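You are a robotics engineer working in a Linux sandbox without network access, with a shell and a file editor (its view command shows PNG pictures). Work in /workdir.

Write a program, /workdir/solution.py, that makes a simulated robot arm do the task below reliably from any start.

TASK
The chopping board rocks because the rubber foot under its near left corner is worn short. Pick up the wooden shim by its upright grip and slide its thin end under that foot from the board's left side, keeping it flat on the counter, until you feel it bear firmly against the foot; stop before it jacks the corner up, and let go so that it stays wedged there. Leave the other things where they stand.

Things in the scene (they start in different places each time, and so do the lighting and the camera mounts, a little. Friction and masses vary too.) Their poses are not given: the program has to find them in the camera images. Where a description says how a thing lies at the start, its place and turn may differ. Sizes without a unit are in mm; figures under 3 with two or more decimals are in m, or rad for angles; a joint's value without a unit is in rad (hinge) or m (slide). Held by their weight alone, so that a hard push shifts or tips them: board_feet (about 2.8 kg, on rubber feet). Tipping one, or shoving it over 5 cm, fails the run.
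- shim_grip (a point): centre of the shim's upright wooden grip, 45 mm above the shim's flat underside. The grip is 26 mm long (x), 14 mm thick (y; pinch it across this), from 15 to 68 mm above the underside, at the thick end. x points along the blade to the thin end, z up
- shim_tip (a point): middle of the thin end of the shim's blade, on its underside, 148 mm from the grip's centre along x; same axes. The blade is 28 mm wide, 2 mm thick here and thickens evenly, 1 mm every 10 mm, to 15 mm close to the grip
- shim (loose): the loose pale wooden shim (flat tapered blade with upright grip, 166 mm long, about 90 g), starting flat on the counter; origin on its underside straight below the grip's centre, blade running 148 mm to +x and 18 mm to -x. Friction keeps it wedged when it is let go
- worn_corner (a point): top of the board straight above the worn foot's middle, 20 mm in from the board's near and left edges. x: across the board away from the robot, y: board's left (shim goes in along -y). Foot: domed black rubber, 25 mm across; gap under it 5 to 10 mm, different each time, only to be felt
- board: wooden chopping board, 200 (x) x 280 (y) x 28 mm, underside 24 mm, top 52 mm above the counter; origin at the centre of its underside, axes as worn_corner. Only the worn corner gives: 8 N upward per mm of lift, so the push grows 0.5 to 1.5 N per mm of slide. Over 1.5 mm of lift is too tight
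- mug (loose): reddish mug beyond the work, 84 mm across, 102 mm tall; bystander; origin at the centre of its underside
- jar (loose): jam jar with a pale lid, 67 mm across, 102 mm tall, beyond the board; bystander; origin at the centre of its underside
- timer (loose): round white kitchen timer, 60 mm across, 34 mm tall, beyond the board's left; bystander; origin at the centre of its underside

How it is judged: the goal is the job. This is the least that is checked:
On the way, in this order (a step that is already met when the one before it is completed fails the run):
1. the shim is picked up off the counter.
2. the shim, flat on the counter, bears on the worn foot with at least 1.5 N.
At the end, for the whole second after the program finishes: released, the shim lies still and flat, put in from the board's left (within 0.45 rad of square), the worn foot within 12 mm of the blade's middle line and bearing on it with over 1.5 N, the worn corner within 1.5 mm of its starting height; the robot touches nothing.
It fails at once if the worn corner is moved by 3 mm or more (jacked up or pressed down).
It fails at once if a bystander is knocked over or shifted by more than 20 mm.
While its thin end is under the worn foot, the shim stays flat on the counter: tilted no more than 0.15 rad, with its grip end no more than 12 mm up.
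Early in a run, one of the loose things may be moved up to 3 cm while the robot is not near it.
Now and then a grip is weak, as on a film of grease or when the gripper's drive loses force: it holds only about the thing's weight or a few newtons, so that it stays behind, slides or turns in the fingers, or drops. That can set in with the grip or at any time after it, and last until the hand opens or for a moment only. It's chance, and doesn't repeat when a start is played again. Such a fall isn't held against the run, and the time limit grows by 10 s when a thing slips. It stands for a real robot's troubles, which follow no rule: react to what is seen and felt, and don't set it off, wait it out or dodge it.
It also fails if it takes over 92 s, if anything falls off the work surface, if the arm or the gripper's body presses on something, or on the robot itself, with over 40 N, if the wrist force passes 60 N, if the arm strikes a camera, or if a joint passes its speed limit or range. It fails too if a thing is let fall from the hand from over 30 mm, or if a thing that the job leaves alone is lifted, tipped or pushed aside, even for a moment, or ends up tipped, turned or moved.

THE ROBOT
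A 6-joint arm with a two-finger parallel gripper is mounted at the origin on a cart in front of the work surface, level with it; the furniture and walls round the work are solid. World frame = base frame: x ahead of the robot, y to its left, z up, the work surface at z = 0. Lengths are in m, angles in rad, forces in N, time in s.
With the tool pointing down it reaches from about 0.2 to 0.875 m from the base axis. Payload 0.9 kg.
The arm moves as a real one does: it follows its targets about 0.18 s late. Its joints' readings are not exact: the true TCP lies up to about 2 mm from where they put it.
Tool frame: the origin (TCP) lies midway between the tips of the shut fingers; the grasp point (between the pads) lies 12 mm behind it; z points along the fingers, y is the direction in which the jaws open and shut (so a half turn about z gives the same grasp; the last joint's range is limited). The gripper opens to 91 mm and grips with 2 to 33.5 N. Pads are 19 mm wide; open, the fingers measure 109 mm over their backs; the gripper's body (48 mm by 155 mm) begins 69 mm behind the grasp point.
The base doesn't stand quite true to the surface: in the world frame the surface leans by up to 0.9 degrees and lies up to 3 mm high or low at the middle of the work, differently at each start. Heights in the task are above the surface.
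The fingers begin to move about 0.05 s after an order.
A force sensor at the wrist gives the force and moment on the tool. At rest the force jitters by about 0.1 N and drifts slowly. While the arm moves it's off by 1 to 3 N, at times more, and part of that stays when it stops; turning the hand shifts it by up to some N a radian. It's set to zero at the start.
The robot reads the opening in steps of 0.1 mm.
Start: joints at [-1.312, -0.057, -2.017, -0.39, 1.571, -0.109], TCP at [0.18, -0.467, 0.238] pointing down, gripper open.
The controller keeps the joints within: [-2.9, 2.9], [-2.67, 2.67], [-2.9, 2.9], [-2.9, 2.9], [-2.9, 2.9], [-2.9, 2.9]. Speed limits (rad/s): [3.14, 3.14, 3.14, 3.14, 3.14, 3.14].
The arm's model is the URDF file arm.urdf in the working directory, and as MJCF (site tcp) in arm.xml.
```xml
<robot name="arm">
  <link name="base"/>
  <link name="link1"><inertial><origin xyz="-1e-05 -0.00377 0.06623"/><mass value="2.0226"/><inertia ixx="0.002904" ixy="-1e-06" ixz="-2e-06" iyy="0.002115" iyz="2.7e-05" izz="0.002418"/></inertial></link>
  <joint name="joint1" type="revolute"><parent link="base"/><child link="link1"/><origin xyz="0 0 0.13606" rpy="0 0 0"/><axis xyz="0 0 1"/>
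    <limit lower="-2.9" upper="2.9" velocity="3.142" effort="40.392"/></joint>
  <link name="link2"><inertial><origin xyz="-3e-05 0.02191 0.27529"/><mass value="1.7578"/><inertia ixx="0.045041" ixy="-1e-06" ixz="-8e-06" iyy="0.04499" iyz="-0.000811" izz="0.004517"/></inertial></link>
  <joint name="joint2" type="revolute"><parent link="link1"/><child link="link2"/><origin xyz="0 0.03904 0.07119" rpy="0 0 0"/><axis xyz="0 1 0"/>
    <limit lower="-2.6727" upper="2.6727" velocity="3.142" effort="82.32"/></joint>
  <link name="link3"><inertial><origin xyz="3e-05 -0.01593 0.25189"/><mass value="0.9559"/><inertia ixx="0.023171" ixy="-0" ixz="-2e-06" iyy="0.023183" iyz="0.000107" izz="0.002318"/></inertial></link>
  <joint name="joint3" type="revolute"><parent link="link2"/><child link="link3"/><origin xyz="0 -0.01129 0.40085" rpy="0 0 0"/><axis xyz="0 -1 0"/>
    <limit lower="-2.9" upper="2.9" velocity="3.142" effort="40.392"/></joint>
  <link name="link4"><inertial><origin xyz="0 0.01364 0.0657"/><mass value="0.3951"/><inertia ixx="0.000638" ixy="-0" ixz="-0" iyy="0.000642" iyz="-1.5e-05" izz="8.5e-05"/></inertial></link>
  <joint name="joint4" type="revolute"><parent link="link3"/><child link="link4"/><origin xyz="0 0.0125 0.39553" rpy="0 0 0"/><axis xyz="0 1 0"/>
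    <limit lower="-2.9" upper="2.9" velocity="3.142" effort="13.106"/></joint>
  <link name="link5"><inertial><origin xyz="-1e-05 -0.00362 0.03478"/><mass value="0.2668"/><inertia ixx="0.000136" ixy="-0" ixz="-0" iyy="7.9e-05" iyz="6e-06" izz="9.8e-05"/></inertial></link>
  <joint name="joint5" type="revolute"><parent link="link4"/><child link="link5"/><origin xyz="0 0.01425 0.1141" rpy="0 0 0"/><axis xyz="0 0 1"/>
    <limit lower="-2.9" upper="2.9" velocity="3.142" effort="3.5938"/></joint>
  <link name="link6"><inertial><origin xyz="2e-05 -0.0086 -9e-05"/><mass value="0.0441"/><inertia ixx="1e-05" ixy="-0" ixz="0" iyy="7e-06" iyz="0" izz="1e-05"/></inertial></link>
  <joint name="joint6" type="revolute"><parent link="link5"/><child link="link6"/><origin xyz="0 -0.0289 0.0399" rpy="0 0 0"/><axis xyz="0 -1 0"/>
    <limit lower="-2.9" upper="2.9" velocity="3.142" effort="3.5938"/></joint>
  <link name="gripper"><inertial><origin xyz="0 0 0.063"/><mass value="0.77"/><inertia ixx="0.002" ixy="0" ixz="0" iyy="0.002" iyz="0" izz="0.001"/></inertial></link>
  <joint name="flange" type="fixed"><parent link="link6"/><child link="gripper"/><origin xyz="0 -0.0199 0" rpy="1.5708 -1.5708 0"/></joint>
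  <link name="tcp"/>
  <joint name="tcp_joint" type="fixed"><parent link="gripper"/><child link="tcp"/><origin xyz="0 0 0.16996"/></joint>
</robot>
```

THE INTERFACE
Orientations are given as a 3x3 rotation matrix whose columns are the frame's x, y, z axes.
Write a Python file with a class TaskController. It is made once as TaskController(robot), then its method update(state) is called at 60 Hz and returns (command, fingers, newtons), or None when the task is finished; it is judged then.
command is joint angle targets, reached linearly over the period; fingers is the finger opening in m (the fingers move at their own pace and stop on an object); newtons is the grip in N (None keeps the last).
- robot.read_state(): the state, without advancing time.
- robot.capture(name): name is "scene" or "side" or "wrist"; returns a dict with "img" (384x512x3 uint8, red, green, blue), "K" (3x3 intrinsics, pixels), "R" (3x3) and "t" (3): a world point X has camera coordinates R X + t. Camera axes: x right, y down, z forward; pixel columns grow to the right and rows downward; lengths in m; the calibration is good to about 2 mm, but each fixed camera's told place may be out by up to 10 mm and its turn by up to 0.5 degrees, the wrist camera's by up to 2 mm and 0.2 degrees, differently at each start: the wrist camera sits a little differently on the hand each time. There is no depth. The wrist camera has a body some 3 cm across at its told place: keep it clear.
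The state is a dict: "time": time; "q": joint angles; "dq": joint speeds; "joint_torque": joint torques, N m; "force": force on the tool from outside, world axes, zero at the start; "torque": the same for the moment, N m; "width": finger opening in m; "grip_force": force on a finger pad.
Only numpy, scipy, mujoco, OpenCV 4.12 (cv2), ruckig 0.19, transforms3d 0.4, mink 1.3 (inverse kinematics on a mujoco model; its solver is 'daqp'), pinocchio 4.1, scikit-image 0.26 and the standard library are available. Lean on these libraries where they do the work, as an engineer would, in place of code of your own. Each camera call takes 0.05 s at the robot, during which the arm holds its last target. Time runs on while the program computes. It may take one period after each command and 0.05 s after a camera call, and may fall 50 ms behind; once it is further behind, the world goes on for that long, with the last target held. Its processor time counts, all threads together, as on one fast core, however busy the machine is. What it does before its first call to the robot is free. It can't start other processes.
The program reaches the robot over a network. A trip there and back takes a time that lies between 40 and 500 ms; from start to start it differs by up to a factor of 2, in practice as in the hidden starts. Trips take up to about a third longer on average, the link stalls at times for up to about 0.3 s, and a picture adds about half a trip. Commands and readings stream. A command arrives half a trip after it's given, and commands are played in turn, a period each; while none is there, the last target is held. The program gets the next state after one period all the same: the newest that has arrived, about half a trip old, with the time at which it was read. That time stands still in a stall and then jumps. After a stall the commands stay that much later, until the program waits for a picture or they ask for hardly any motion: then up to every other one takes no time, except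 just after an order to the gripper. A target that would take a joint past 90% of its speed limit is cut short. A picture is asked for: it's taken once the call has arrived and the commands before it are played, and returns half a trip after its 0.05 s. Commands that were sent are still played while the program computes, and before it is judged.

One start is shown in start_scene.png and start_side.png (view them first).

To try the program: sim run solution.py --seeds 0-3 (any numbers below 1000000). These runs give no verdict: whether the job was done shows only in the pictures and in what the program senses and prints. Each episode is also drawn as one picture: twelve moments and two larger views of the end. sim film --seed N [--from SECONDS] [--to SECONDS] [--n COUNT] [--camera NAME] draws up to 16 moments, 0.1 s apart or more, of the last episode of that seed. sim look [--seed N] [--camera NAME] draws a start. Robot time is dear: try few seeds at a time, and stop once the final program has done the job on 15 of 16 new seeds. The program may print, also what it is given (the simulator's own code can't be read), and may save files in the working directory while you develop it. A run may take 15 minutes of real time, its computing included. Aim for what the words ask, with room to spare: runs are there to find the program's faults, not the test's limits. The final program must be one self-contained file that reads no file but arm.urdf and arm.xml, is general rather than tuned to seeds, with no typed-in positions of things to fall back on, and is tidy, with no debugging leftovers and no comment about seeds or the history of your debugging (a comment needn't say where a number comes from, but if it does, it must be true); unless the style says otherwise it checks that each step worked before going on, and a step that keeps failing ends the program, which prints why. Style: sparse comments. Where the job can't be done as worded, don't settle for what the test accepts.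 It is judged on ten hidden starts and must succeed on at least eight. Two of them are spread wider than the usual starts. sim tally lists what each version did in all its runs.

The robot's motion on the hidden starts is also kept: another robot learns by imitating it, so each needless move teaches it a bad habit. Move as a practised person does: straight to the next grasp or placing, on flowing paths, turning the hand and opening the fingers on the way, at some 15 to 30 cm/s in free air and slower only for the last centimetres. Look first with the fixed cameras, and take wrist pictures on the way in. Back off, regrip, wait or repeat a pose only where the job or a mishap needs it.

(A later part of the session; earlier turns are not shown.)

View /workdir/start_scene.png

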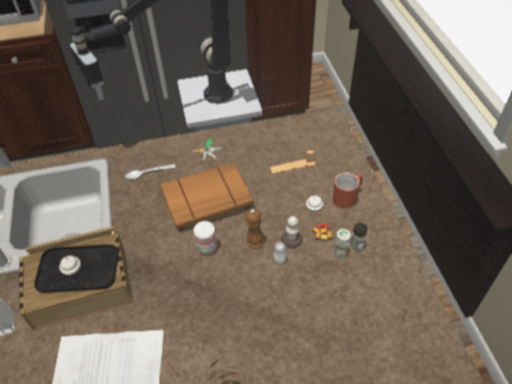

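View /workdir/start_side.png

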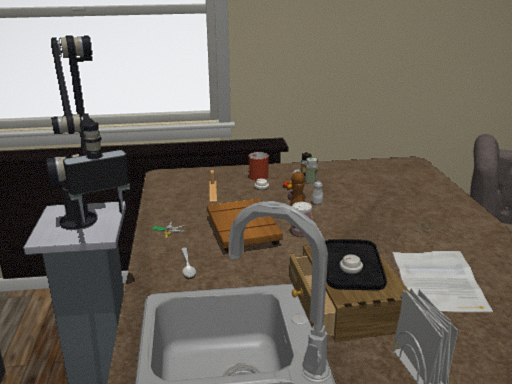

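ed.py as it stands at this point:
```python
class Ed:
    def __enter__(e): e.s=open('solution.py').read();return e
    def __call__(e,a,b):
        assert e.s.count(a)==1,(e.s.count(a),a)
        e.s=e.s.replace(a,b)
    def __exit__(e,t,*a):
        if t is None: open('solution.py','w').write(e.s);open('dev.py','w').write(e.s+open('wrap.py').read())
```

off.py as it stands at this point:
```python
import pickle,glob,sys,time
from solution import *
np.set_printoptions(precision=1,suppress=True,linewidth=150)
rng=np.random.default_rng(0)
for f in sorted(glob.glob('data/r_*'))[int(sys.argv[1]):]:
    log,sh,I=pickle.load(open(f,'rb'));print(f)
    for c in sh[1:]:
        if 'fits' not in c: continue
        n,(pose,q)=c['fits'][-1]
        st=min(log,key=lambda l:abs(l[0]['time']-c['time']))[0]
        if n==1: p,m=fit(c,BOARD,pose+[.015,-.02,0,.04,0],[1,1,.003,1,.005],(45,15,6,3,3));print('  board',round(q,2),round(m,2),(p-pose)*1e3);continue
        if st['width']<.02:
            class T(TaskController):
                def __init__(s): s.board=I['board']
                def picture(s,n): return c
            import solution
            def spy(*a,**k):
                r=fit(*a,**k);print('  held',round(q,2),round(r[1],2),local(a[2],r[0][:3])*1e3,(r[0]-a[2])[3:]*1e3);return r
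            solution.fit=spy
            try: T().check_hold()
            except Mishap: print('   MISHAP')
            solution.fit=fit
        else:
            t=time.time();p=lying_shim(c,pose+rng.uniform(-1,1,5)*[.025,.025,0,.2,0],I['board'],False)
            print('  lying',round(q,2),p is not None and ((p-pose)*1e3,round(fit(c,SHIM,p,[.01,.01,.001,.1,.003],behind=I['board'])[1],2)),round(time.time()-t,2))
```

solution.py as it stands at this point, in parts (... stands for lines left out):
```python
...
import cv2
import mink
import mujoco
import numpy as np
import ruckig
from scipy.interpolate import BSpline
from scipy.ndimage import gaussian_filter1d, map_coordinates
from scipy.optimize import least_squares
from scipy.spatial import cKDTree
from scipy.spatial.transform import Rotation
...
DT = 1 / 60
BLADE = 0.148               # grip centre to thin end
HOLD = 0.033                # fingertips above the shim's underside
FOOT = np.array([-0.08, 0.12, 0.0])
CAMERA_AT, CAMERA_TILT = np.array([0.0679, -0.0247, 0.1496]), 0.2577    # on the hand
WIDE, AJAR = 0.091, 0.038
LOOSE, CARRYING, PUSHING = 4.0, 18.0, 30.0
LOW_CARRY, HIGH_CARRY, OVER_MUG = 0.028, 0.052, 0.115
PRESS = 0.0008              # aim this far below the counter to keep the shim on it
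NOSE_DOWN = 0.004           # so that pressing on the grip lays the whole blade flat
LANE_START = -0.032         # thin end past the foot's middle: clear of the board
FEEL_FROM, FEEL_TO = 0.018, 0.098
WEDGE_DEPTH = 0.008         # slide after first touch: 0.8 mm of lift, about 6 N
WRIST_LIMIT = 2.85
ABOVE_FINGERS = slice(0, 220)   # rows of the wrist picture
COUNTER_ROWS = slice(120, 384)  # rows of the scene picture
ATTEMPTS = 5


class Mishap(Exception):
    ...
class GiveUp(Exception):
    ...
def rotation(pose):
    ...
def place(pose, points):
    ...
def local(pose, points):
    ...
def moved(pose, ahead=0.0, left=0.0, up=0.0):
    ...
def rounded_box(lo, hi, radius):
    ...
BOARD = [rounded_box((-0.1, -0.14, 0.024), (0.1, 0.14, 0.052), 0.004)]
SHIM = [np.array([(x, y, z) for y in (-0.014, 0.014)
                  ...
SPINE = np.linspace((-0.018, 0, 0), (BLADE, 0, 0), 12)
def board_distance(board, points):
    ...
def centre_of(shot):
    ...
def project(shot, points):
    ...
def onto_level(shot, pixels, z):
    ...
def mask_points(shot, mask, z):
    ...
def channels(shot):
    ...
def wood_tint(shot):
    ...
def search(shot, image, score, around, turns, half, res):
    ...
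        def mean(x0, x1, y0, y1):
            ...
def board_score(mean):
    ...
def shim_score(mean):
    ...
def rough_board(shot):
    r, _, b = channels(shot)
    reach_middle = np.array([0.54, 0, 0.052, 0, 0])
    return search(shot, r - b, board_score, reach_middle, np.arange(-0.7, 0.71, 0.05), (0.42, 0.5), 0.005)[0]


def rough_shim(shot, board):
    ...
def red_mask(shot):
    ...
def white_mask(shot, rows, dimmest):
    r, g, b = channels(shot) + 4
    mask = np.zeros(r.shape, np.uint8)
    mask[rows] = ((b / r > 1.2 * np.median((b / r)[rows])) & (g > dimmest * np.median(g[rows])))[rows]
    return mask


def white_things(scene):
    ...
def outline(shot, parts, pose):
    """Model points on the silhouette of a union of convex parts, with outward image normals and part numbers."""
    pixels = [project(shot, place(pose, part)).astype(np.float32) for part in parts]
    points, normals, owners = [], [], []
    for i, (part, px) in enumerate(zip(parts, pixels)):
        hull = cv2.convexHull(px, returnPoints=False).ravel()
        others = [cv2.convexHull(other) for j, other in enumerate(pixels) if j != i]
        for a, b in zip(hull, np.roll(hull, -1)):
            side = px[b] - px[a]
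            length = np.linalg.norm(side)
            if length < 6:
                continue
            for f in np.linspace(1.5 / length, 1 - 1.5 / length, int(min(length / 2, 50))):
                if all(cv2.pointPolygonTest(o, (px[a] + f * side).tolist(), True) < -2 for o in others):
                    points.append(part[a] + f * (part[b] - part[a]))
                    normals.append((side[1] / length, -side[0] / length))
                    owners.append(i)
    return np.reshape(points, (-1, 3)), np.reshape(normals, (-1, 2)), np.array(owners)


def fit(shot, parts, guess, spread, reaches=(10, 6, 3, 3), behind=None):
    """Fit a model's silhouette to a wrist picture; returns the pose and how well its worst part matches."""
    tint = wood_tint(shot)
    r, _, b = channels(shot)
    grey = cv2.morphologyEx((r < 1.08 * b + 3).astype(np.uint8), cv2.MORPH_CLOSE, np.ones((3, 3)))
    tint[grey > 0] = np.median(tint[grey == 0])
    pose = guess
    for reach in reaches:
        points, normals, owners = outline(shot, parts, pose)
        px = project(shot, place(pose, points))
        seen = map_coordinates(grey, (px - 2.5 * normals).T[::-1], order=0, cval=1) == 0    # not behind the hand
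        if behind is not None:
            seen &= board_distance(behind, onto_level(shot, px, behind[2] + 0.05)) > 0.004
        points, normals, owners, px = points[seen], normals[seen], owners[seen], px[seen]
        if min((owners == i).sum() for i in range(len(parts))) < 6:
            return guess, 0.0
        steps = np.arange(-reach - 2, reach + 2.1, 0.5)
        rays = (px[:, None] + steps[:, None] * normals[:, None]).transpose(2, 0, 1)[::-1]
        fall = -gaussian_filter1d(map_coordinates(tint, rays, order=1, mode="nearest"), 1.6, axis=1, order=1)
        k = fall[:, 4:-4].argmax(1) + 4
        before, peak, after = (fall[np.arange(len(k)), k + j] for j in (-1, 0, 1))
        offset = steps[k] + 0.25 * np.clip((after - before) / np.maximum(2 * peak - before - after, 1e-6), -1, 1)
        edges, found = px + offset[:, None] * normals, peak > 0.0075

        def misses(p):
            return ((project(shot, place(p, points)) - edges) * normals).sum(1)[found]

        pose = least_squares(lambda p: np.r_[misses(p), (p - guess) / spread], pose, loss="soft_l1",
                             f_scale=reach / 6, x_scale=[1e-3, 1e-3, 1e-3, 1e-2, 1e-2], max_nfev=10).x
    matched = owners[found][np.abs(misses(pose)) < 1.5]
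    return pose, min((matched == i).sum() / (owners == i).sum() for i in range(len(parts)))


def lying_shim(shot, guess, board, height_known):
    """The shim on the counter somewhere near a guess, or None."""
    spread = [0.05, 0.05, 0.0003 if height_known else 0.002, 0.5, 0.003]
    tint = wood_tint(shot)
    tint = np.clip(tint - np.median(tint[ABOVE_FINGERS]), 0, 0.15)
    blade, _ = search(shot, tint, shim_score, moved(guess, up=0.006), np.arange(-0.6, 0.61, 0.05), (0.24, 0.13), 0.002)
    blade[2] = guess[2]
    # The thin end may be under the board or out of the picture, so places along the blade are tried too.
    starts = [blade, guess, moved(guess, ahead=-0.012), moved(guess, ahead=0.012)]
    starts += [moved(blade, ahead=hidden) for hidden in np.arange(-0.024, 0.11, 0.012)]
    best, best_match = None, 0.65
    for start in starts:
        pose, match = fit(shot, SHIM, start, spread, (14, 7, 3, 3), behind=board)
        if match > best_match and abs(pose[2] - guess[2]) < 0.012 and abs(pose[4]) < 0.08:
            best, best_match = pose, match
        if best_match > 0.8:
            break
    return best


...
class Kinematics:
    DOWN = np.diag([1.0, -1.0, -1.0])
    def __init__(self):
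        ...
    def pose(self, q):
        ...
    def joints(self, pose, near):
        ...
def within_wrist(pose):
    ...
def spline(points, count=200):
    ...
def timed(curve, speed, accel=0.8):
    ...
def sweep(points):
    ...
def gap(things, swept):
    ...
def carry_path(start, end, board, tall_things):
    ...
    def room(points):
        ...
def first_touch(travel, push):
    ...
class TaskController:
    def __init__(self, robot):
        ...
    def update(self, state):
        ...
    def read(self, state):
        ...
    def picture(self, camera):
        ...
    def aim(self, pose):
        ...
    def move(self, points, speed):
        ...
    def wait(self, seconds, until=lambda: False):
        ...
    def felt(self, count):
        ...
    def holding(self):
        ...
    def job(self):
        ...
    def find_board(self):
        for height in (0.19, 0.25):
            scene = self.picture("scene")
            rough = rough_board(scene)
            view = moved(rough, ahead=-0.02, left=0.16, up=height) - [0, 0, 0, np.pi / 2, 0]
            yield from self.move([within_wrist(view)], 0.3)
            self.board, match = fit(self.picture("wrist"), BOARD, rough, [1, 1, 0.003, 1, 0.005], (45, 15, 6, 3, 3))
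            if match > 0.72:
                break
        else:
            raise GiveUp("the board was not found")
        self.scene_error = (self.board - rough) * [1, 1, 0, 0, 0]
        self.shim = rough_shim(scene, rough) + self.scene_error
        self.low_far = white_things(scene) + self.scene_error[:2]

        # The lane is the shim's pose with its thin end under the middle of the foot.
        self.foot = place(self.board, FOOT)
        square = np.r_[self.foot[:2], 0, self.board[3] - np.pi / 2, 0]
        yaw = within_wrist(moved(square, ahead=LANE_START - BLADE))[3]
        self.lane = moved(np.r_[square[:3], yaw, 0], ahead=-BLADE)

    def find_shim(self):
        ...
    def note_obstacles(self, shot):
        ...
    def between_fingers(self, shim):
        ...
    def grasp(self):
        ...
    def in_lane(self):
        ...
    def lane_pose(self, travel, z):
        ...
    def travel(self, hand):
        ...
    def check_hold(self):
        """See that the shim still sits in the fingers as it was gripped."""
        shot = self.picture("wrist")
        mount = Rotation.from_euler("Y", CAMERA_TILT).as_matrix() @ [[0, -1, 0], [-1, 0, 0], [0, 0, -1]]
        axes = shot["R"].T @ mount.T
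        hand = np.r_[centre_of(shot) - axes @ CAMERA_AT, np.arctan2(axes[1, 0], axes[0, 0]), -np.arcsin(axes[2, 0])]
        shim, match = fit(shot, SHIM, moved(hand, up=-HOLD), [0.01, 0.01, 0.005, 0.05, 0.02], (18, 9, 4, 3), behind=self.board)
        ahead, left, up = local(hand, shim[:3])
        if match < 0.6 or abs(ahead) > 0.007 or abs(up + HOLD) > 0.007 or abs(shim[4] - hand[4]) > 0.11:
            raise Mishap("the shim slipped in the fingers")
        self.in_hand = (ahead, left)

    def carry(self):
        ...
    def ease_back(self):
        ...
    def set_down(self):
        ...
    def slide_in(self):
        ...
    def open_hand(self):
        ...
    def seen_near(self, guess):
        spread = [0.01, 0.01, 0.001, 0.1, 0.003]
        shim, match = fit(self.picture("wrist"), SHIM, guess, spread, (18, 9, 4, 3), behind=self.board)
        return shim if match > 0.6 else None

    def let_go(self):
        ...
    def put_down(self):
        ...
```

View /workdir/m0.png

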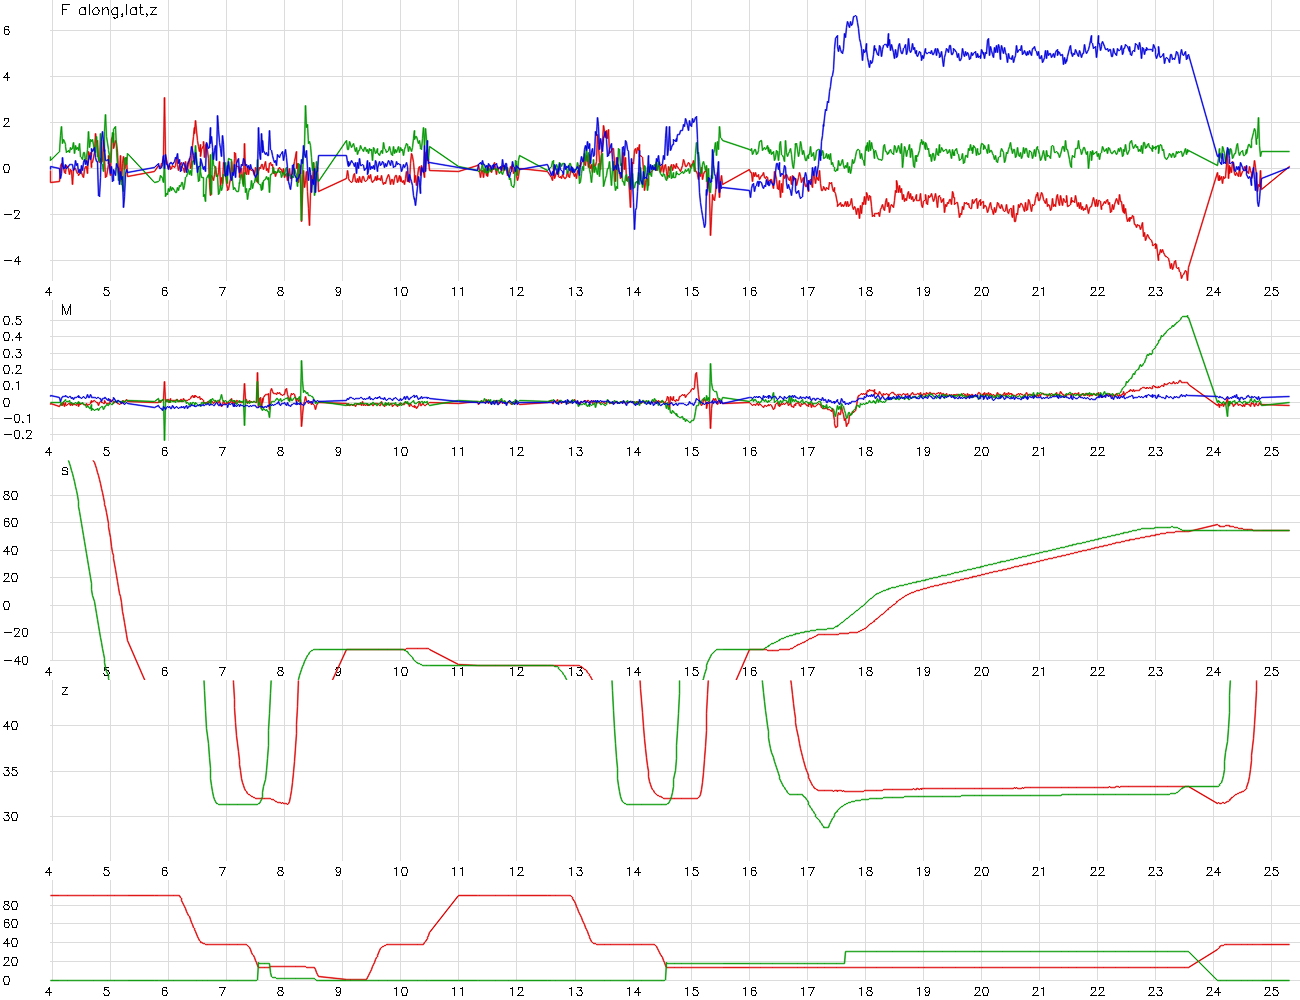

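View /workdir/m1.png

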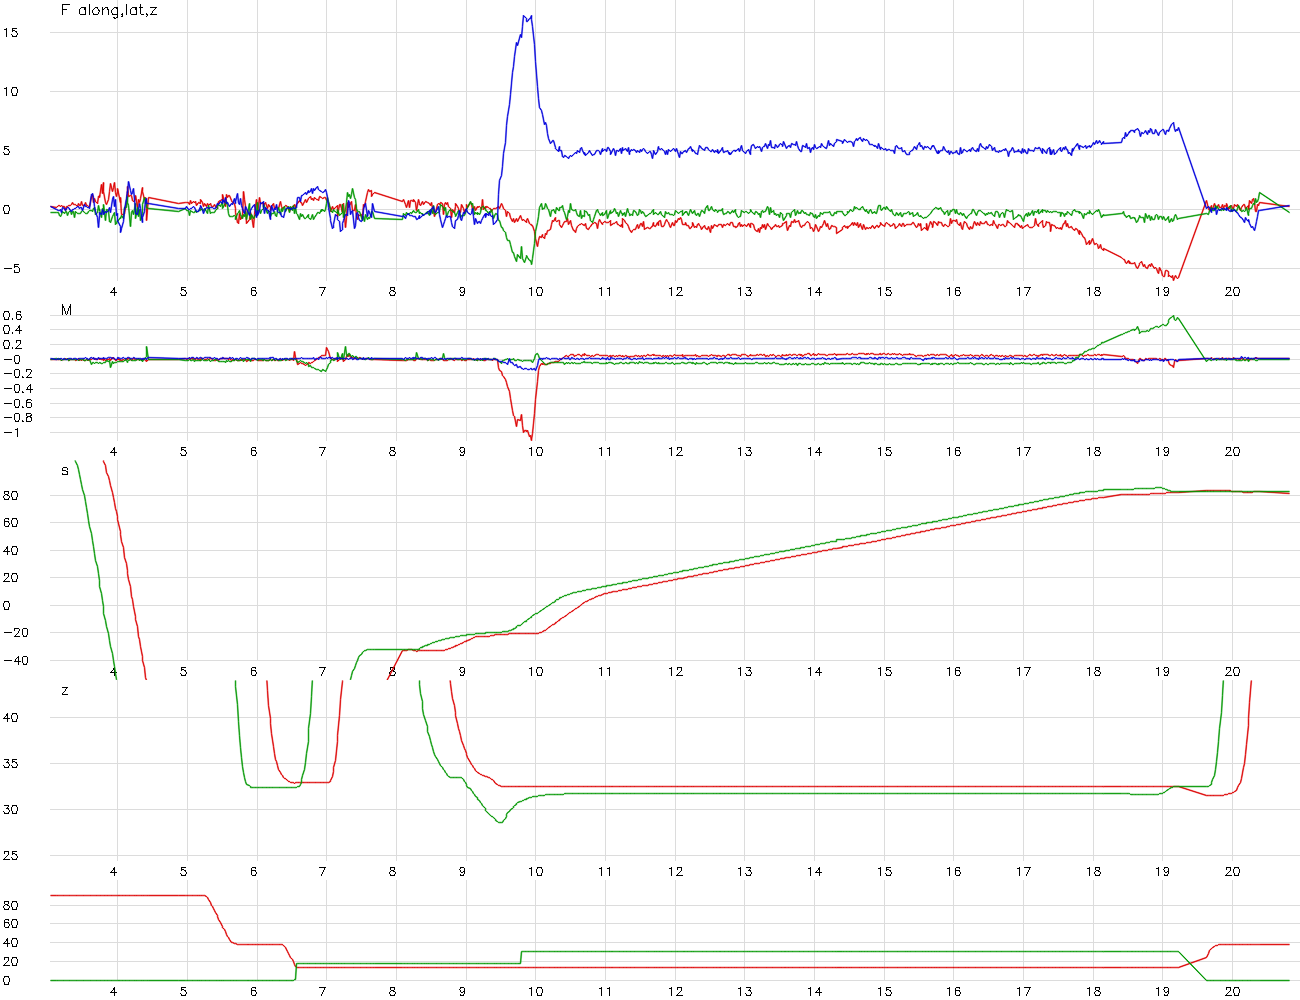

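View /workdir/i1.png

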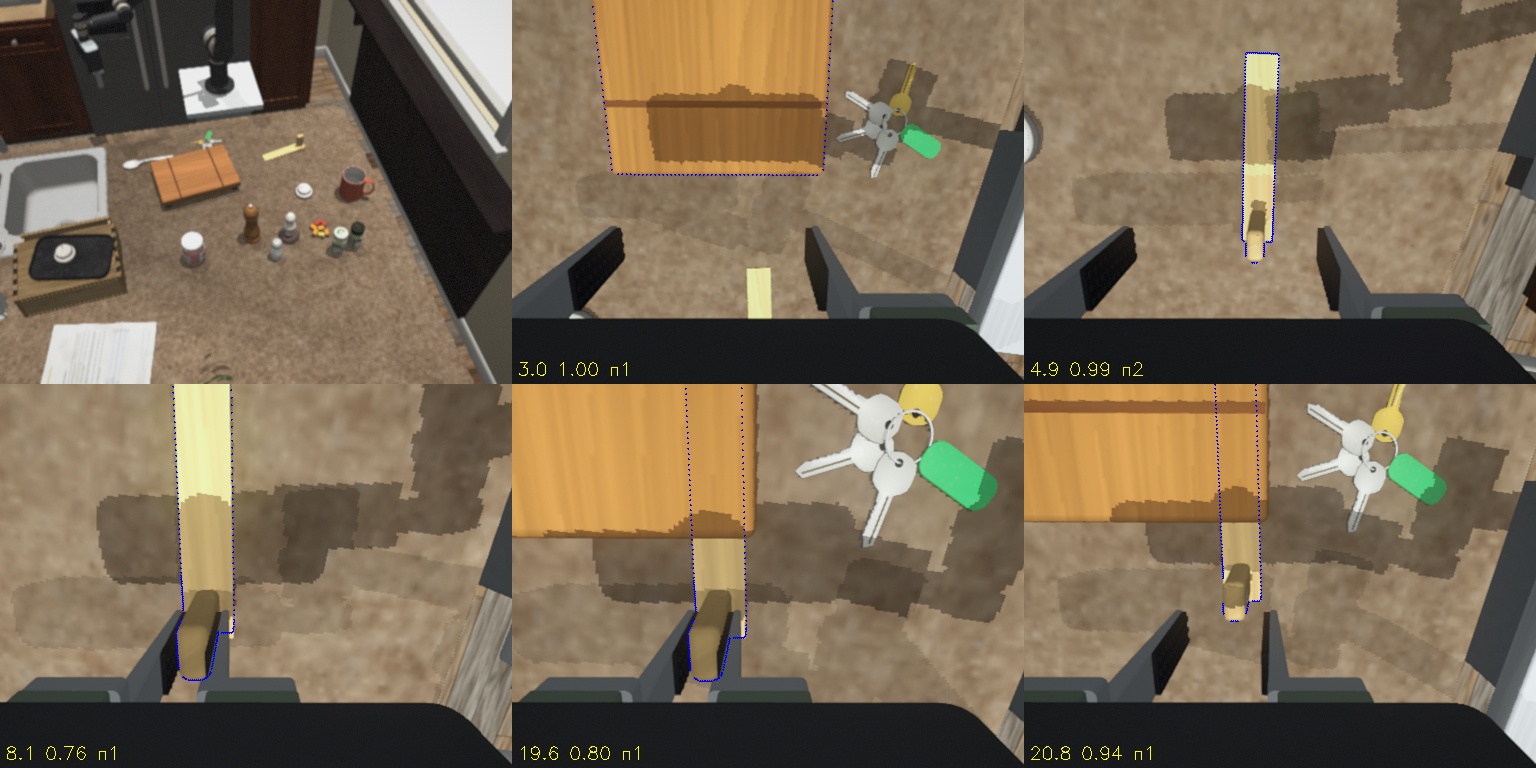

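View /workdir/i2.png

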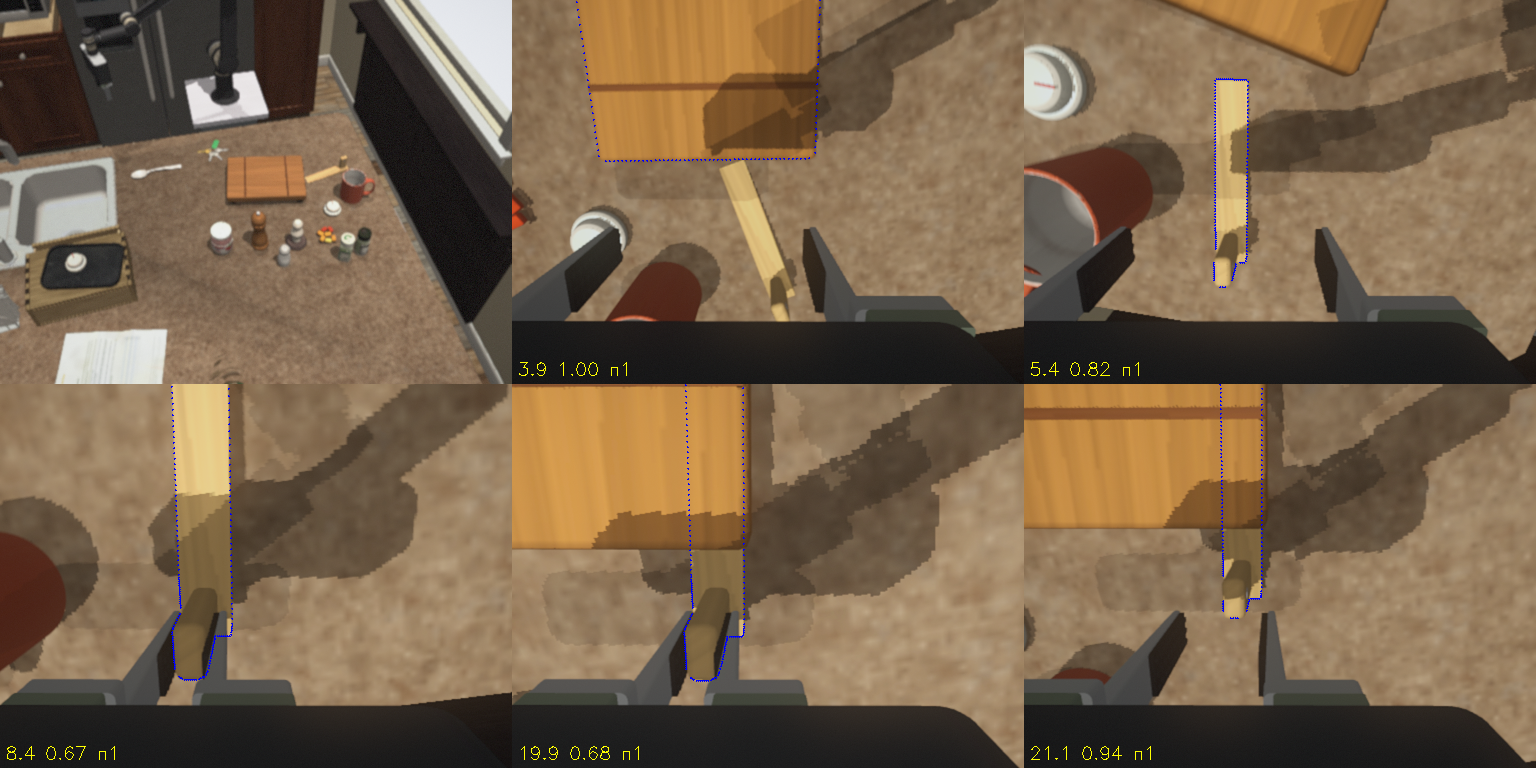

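```bash
cd /workdir; python - <<'E'
import pickle,glob
from solution import *
L=lambda a:pickle.load(open(glob.glob(f'data/r_*{a}*')[0],'rb'))
log,sh,I=L('8528.41')
print([(r[1][0].round(4),round(r[1][1],2)) for r in sh[4]['fits'][:4]],sh[5]['fits'])
log,sh2,I=L('8518.08')
c=sh2[1];S=sh2[2]['fits'][-1][1][0];print(project(c,place(S,[[.148,0,.002],[0,0,.068]])),rough_shim(sh2[0],rough_board(sh2[0])),S)
def tv(c,box):
    t=wood_tint(c);r,g,b=channels(c);grey=cv2.morphologyEx((r < 1.08 * b + 3).astype(np.uint8), cv2.MORPH_CLOSE, np.ones((3, 3)))
    im=np.dstack([np.clip(t*400+60,0,255).astype(np.uint8)]*3);im[grey>0]=(80,0,0)
    return np.vstack([cv2.resize(x[box],None,fx=4,fy=4,interpolation=0) for x in(im,c['img'][...,::-1])])
print(sh2[3]['img'][250:280:6,160:176:4].reshape(-1,3))
cv2.imwrite('m.png',np.hstack([tv(sh[4],np.s_[200:310,170:270]),tv(sh2[3],np.s_[200:310,140:240]),tv(L('8515.12')[1][3],np.s_[200:310,140:240])]))
E
```

View /workdir/m.png

```text
[(array([ 5.008e-01,  3.960e-01, -1.800e-03, -1.238e+00,  5.000e-04]), np.float64(0.62)), (array([ 5.0730e-01,  3.7610e-01, -1.5000e-03, -1.2375e+00, -6.0000e-04]), np.float64(0.53)), (array([ 5.008e-01,  3.960e-01, -1.800e-03, -1.238e+00,  5.000e-04]), np.float64(0.62)), (array([ 5.0730e-01,  3.7610e-01, -1.5000e-03, -1.2375e+00, -7.0000e-04]), np.float64(0.53))] [(2, (array([ 5.00674026e-01,  3.95977901e-01, -1.59076244e-03, -1.23736033e+00,
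        2.76801394e-05]), np.float64(1.0)))]
[[213.49199118 181.69795306]
 [262.32930813 333.15002172]] [ 0.52616245  0.3634481   0.         -1.36079633  0.        ] [ 5.39847469e-01  3.76719938e-01  9.91879613e-04 -1.40860970e+00
  2.63779486e-04]
[[83 82 77]
 [83 82 78]
 [53 47 42]
 [68 56 37]
 [84 81 77]
 [70 67 64]
 [39 31 24]
 [51 42 30]
 [77 75 72]
 [40 33 25]
 [39 31 24]
 [41 32 27]
 [39 32 26]
 [39 32 27]
 [38 33 27]
 [39 31 26]
 [42 35 29]
 [40 34 30]
 [39 32 27]
 [36 30 23]]
```

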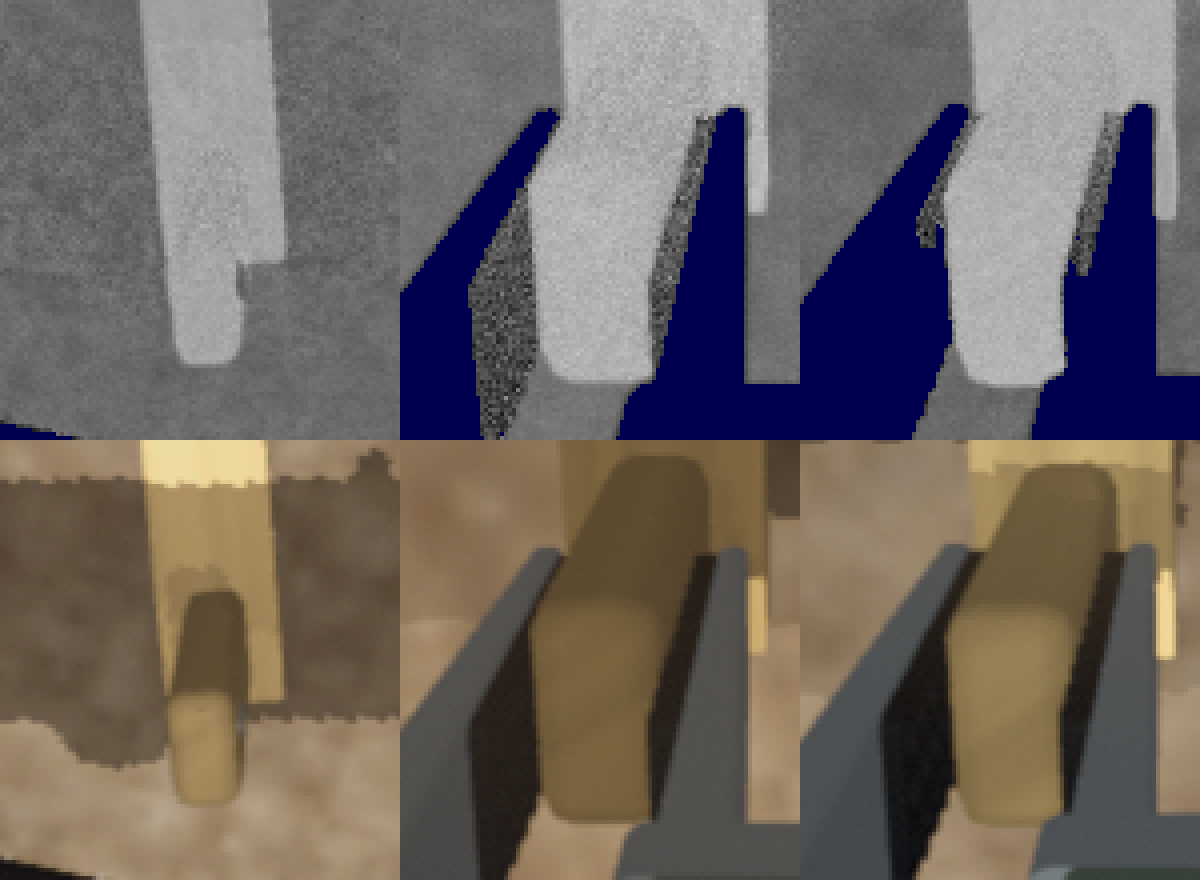

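```bash
cd /workdir; sim film --seed 100 --from 3.2 --to 6.2 --n 16 --camera wrist; python - <<'E'
import pickle,glob
from solution import *
for f in sorted(glob.glob('data/r_*')):
    log,sh,I=pickle.load(open(f,'rb'))
    S=max((r[1] for r in sh[2]['fits']),key=lambda r:r[1])[0];rb=rough_board(sh[0]);r=rough_shim(sh[0],rb)+(I['board']-rb)*[1,1,0,0,0]
    print(f,((S-r)[:2]*1e3).round(),(S-r)[3].round(2),round(sh[1]['time'],1),round(sh[2]['time'],1))
E
```

```text
picture: /workdir/pics/part_0_100.png
data/r_1799217795.26.pkl [ 38. -12.] -0.09 3.6 5.9
data/r_1799217815.65.pkl [37.  5.] -0.16 4.2 6.2
data/r_1799217942.34.pkl [ -3. -26.] -0.03 3.8 5.8
data/r_1799217943.74.pkl [ 24. -21.] -0.09 3.4 5.8
data/r_1799217945.58.pkl [ 16. -21.] -0.07 3.4 5.3
data/r_1799217950.80.pkl [ 24. -30.] 0.01 3.8 6.3
data/r_1799218053.28.pkl [41.  1.] -0.18 3.9 6.4
data/r_1799218123.78.pkl [ -3. -26.] -0.03 3.8 5.8
data/r_1799218149.18.pkl [ 24. -21.] -0.09 3.4 5.8
data/r_1799218211.84.pkl [ 25. -10.] -0.05 3.4 5.8
data/r_1799218385.95.pkl [ -3. -26.] -0.03 3.8 5.8
data/r_1799218418.10.pkl [-11.  -1.] -0.14 3.9 6.2
data/r_1799218446.43.pkl [28.  8.] -0.07 3.9 5.5
data/r_1799218515.12.pkl [-10. -11.] -0.03 3.0 4.9
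data/r_1799218515.44.pkl [-13.  -5.] -0.03 3.7 5.5
data/r_1799218518.08.pkl [11. 15.] -0.05 3.9 5.4
data/r_1799218528.41.pkl [-20.   6.] -0.08 4.0 5.8
data/r_1799218535.03.pkl [ -5. -13.] -0.14 3.6 5.3
data/r_1799218537.16.pkl [17. 15.] -0.04 4.0 6.0
```

View /workdir/pics/part_0_100.png

```bash
cd /workdir; sim film --seed 100 --from 0 --to 6 --n 16 --camera scene;  sim film --seed 21 --from 0 --to 6 --n 16 --camera scene
```

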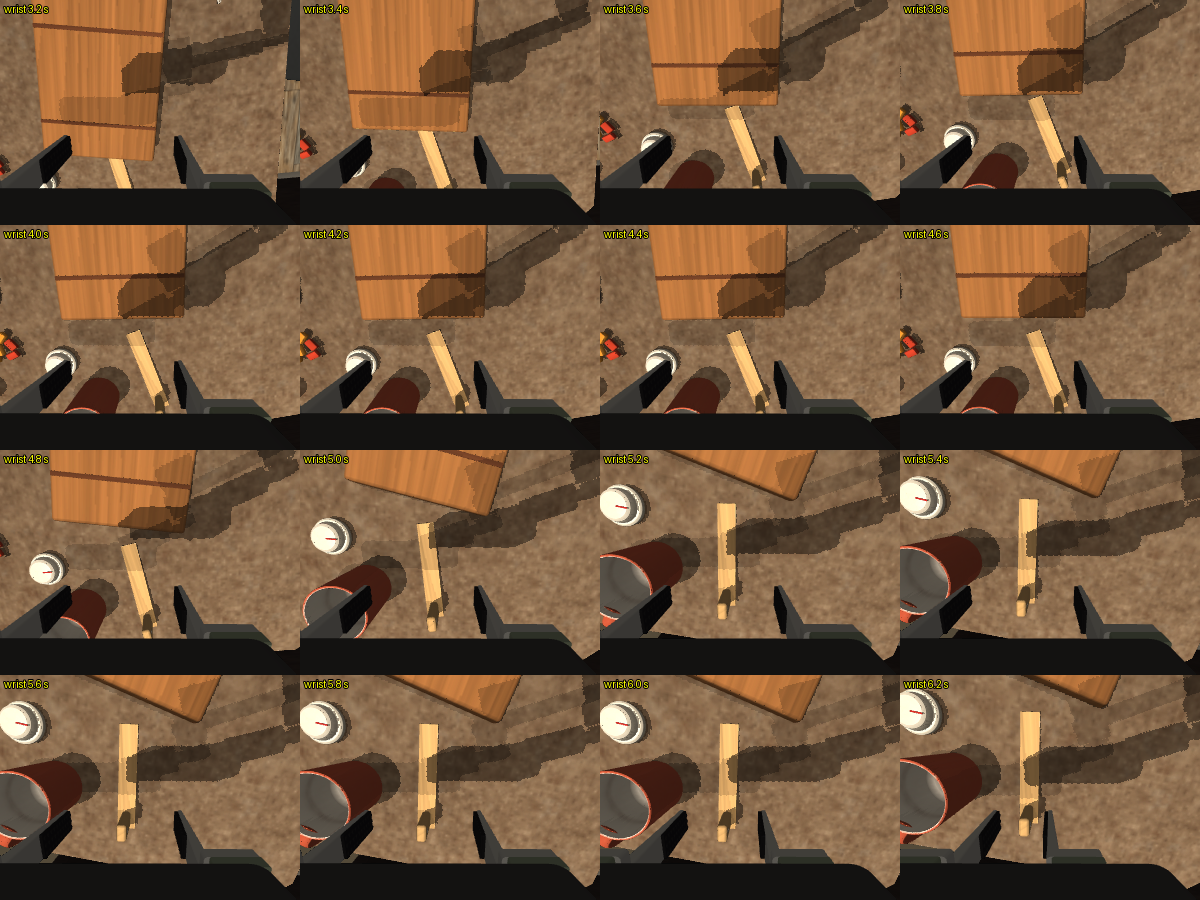

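```text
picture: /workdir/pics/part_1_100.png
picture: /workdir/pics/part_2_21.png
```

```bash
cd /workdir; python - <<'E'
import cv2,numpy as np,subprocess
for seed in (21,22,23,4,105):
    p=subprocess.run(f'sim film --seed {seed} --from 0 --to 7.5 --n 16 --camera side',shell=True,capture_output=True,text=True).stdout.split()[-1]
    im=cv2.imread(p);T=[im[225*i:225*i+225,300*j:300*j+300][85:135,100:165] for i in range(4) for j in range(4)]
    row=cv2.resize(np.hstack(T),None,fx=1.5,fy=1.5)
    R=row if seed==21 else np.vstack([R,row])
cv2.imwrite('m.png',R)
E
```

View /workdir/m.png

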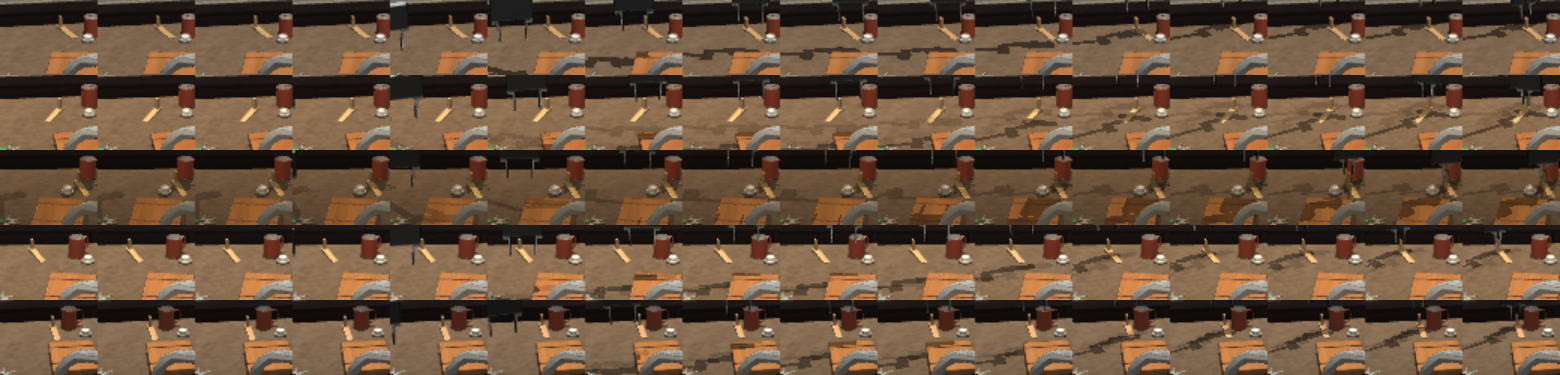

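```bash
cd /workdir; python - <<'E'
from ed import Ed
with Ed() as rep:
  rep("WEDGE_DEPTH = 0.008         # slide after first touch: 0.8 mm of lift, about 6 N","WEDGE_DEPTH = 0.009         # slide after first touch, midway between loose and too tight")
  rep('''    r, _, b = channels(shot)
    grey = cv2.morphologyEx((r < 1.08 * b + 3).astype(np.uint8), cv2.MORPH_CLOSE, np.ones((3, 3)))
''','''    r, g, b = channels(shot)
    grey = (r < 1.08 * b + 3) | ((g < 42) & (r < b + 21))
    grey = cv2.morphologyEx(grey.astype(np.uint8), cv2.MORPH_CLOSE, np.ones((3, 3)))
''')
  rep('''    """Model points on the silhouette of a union of convex parts, with outward image normals and part numbers."""''',
  '''    """Model points on the silhouette of a union of convex parts, their outward image normals and their groups.

    Edges that run along the model's y axis form one group, and each part's other edges another.
    """''')
  rep("points, normals, owners = [], [], []","points, normals, groups = [], [], []")
  rep("owners.append(i)","groups.append(-1 if np.abs(part[b] - part[a]).argmax() == 1 else i)")
  rep.s=rep.s.replace("owners","groups")
  rep("returns the pose and how well its worst part matches.","returns the pose and the share of edges that match.")
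  rep('''    return pose, min((matched == i).sum() / (groups == i).sum() for i in range(len(parts)))''',
  '''    counts = zip(*np.unique(groups, return_counts=True))
    return pose, np.mean([(matched == group).sum() / count for group, count in counts if count >= 4])''')
  rep("None, 0.65","None, 0.72")
  rep("best_match > 0.8:","best_match > 0.86:")
  rep("match > 0.72:\n                break","match > 0.8:\n                break")
  rep("if match < 0.6 or","if match < 0.68 or")
  rep("if match > 0.6 else","if match > 0.68 else")
E
python off.py 0 > o.txt; grep -E "held|MISH" o.txt | awk '{printf "%s | ", $0; if (NR%2==0) print ""}'; echo; grep -E "lying|board" o.txt | cut -c1-100
```

```text
  held 1.0 0.9 [2.  0.  0.4] [1.5 5.2] |   held 1.0 0.9 [2.  0.1 0.3] [0.9 2.8] | 
  held 0.0 0.96 [  2.8  -2.5 -45.7] [-1.1 15.9] |    MISHAP | 
  held 0.13 1.0 [ 2.  -1.3 -5.2] [3.6 9.1] |   held 1.0 0.95 [-0.2 -1.2 -0.5] [ 3.8 12.9] | 
  held 1.0 0.95 [-0.3 -1.1 -1.4] [4.1 8.4] |   held 0.71 0.92 [ 1.7 -0.8 -3.5] [  4.1 -24.9] | 
  held 1.0 0.96 [ 0.3 -1.4 -1.1] [  3.5 -12.6] |   held 1.0 0.92 [ 0.8 -1.1 -1.5] [  2.6 -15.3] | 
  held 1.0 0.97 [ 0.4 -0.9 -2.1] [  2.8 -14.5] |   held 0.0 0.96 [ 1.7 -1.1 -0.3] [ 4.2 -2.2] | 
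  held 1.0 0.98 [-0.2 -1.1 -1. ] [ 4.7 -4.2] |   held 0.99 0.95 [-0.  -1.1 -0.8] [ 4.5 -4.9] | 
  held 0.94 0.87 [ 1.3 -0.5 -3. ] [ -2.5 -35.1] |   held 0.97 0.88 [ 1.2 -0.5 -3.1] [ -2.1 -32.7] | 
  held 0.88 0.95 [ 1.7 -0.8 -3.6] [  3.9 -24.5] |   held 0.98 0.92 [ 0.4 -1.4 -1.2] [  2.9 -14.1] | 
  held 0.0 0.0 [0. 0. 0.] [0. 0.] |    MISHAP | 
  held 0.85 0.89 [ 1.2 -0.8 -2.6] [-2.1  1.3] |   held 0.84 0.95 [ 1.7 -0.8 -3.5] [  3.9 -24.7] | 
  held 0.97 0.89 [-1.6 -1.4 -1.5] [-2.8 56.2] |   held 0.97 0.88 [ 0.6 -1.5 -0.6] [5.5 2.6] | 
  held 0.73 0.92 [2.4 0.9 0. ] [-2.8 15.8] |   held 0.76 0.85 [ 3.2 -2.  -2. ] [  1.4 -37.4] | 
  held 0.98 0.92 [ 2.3 -0.7 -1.3] [ 5.3 -3. ] |   held 0.67 1.0 [ 2.4 -0.8 -1.1] [ 2.  -5.1] | 
  held 0.0 0.0 [0. 0. 0.] [0. 0.] |    MISHAP | 
  held 0.99 1.0 [ 1.4 -1.  -3.4] [  4.4 -18.7] |   held 0.87 0.98 [ 1.9 -0.6 -0.2] [1.  1.5] | 
  held 0.9 0.89 [ 2.9 -2.6 -1.5] [  9.9 -20.9] | 
  board 1.0 1.0 [-0.   0.  -0.   0.   0.4]
  lying 1.0 (array([ 0. ,  0. , -0.1, -0.6, -2.5]), np.float64(1.0)) 0.08
  lying 1.0 (array([-0. , -0.4,  0.8,  0.3,  0.4]), np.float64(1.0)) 0.27
  board 1.0 1.0 [ 0.   0.  -0.  -0.  -0.3]
  lying 0.88 (array([ 0.1, -0.1, -0.1, -0.5,  0.5]), np.float64(0.93)) 0.07
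  lying 0.96 (array([ 0. ,  0.1,  0.4,  0.1, -0.1]), np.float64(0.93)) 0.18
  lying 0.98 (array([ 0. , -0.1, -0.3, -1. , -5.1]), np.float64(0.99)) 0.22
  lying 0.94 (array([-0.2, -0.3,  1.1, -0. ,  1.8]), np.float64(0.97)) 0.14
  board 0.99 0.99 [ 0.   0.  -0.  -0.  -0.3]
  lying 0.87 (array([ 0. , -0. , -0.1, -0. , -0. ]), np.float64(1.0)) 0.08
  lying 0.88 (array([ 0. ,  0.3, -0.7,  0.3,  0.4]), np.float64(0.97)) 0.09
  board 1.0 1.0 [ 0.   0.  -0.   0.   0.1]
  lying 0.9 (array([ 0. , -0. , -0.1, -0. , -0.1]), np.float64(0.98)) 0.07
  lying 0.96 (array([-0. , -0.2,  0.5,  0.3,  0.1]), np.float64(0.98)) 0.25
  board 1.0 1.0 [-0. -0.  0. -0. -0.]
  lying 0.9 (array([-0. , -0. ,  0.1,  0. ,  0.2]), np.float64(0.96)) 0.07
  lying 0.94 (array([-0.1, -0.3,  0.7, -0.7,  0.1]), np.float64(0.97)) 0.25
  board 1.0 1.0 [-0.  -0.   0.1  0.2  1.4]
  lying 1.0 (array([-0. , -0. ,  0.1,  0.1,  0.3]), np.float64(1.0)) 0.07
  lying 0.98 (array([-0. , -0.4,  0.8,  1.2,  3.7]), np.float64(0.99)) 0.13
  lying 0.88 (array([-0.2, -0.4,  1.2,  0.5,  0.4]), np.float64(0.97)) 0.13
  board 1.0 1.0 [ 0.   0.  -0.  -0.1 -0.7]
  lying 0.9 (array([ 0.,  0., -0., -0., -0.]), np.float64(0.96)) 0.07
  board 0.99 0.99 [ 0.   0.  -0.  -0.  -0.3]
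  lying 0.87 (array([ 0. , -0. , -0.1, -0. , -0. ]), np.float64(1.0)) 0.07
  lying 0.94 (array([-0. , -0.1,  0.1, -0.1,  0.5]), np.float64(1.0)) 0.13
  board 1.0 1.0 [ 0.   0.  -0.   0.   0.1]
  lying 0.95 (array([ 0. , -0. , -0.1, -0. , -0.1]), np.float64(0.98)) 0.08
  lying 0.89 (array([-0.1, -0.4,  0.9, -0.5,  0.2]), np.float64(0.97)) 0.29
  board 1.0 1.0 [ 0.  0. -0. -0. -0.]
  lying 0.86 (array([-0. , -0. ,  0.1,  0. ,  0.2]), np.float64(0.94)) 0.08
  lying 0.87 (array([-0. , -0. ,  0.3,  0.2,  0.6]), np.float64(0.94)) 0.08
  lying 0.92 (array([-0.2, -0.4,  1. ,  0.1,  0.2]), np.float64(0.97)) 0.22
  lying 0.89 (array([-0.2, -0.3,  0.9, -0.1,  0.5]), np.float64(0.95)) 0.14
  lying 0.86 (array([ 0.2,  0.3, -0.5, -0. , -0.6]), np.float64(0.99)) 0.21
  lying 0.81 (array([-0.1, -0.2,  0.5, -0. ,  0.1]), np.float64(0.92)) 0.26
  board 0.99 0.99 [ 0.   0.  -0.  -0.  -0.3]
  lying 0.93 (array([ 0. , -0. , -0.2,  0. , -0.1]), np.float64(0.98)) 0.07
  lying 0.98 (array([ 0.2,  0.5, -0.9, -1.2, -3. ]), np.float64(0.99)) 0.13
  lying 0.97 (array([ 0.1,  0.4, -0.6,  0.2, -1. ]), np.float64(0.94)) 0.09
  lying 0.94 (array([-0. , -0.3,  0.8, -0.5,  1.2]), np.float64(0.97)) 0.28
  board 1.0 1.0 [ 0.   0.  -0.1 -0.1 -0.8]
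  lying 0.0 (array([51.5, 94.7,  3.6, 12.7,  0.2]), np.float64(0.96)) 0.07
  lying 0.98 (array([ 0.2,  0.1, -0.7, -1.1, -5. ]), np.float64(0.99)) 0.24
  lying 0.98 (array([-0.1, -0.2,  0.5,  0.4,  1. ]), np.float64(0.99)) 0.08
  lying 0.96 (array([-0. , -0.1,  0.1, -0. ,  0.2]), np.float64(0.95)) 0.08
  lying 0.94 (array([-0.1, -0.3,  0.8, -0.1,  0.1]), np.float64(0.97)) 0.2
  board 1.0 1.0 [ 0.   0.  -0.  -0.  -0.1]
  lying 0.91 (array([-0. , -0. ,  0.1, -0.1,  0.1]), np.float64(0.97)) 0.07
  lying 0.98 (array([ 0.1,  0.1, -0.3, -0.3, -1.6]), np.float64(0.99)) 0.24
  lying 0.95 (array([-0. ,  0.1, -0.2,  1.8, -0.2]), np.float64(0.9)) 0.21
  lying 0.96 (array([-0.2, -0.4,  0.8,  0.7, -0.6]), np.float64(0.98)) 0.15
  board 1.0 1.0 [ 0.   0.  -0.1 -0.1 -1. ]
  lying 0.99 (array([-0.1,  0.4,  2.3,  0. , -0.4]), np.float64(0.91)) 0.1
  lying 0.8 (array([ 0. ,  0.4, -0.6,  1.6,  0.5]), np.float64(0.97)) 0.1
  lying 0.94 (array([-0. , -0.3,  0.8, -0.4,  0.9]), np.float64(0.97)) 0.11
  board 1.0 1.0 [ 0.   0.  -0.  -0.1 -0.4]
  lying 1.0 (array([-0. ,  0. ,  0.2, -0. ,  0.1]), np.float64(0.97)) 0.08
  lying 0.97 (array([ 0. ,  0.1, -0.1, -0.2,  0.8]), np.float64(0.96)) 0.13
  lying 0.94 (array([-0.1, -0.4,  1. ,  0.3, -0.5]), np.float64(0.97)) 0.25
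  board 1.0 1.0 [ 0.   0.  -0.  -0.  -0.1]
  lying 0.82 (array([-0. , -0. ,  0.1,  0. ,  0.1]), np.float64(0.93)) 0.08
  lying 0.68 (array([ 0.1,  0.3, -0.4,  5.2,  0. ]), np.float64(1.0)) 0.28
  lying 0.94 (array([-0.2, -0.4,  1.1, -0.2,  0.5]), np.float64(0.97)) 0.11
  board 0.99 0.99 [ 0.   0.  -0.1 -0.1 -0.7]
  lying 0.86 (array([ 0. , -0. , -0.4,  0.1, -0.1]), np.float64(0.95)) 0.08
  lying 0.0 (array([-33.2, 101.9,  -2. ,  32.3,  -0.1]), np.float64(0.93)) 0.07
  lying 1.0 (array([-0. , -0. ,  0.1, -0. ,  0. ]), np.float64(1.0)) 0.07
  lying 1.0 (array([ 0. ,  0.1, -0.2, -0. , -0.5]), np.float64(1.0)) 0.12
  lying 0.94 (array([-0.1, -0.4,  1.1, -0.5,  0.6]), np.float64(0.97)) 0.27
  board 1.0 1.0 [ 0.   0.  -0.   0.   0.3]
  lying 0.82 (array([-0. ,  0. ,  0.2,  0.1,  0.1]), np.float64(0.95)) 0.08
  lying 0.87 (array([ 0.1,  0.2, -0.4,  1.1, -0.1]), np.float64(1.0)) 0.27
  lying 0.94 (array([-0.2, -0.4,  0.8,  0.1, -0.3]), np.float64(0.97)) 0.36
  board 1.0 1.0 [ 0.   0.  -0.  -0.1 -0.8]
  lying 0.86 (array([-0. , -0. ,  0.2,  0.2,  0.1]), np.float64(0.95)) 0.08
  lying 0.99 (array([ 0. ,  0.1, -0.2,  0.3, -0.1]), np.float64(0.99)) 0.29
  lying 0.94 (array([-0.1, -0.3,  0.8, -0. ,  0.7]), np.float64(0.97)) 0.09
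```

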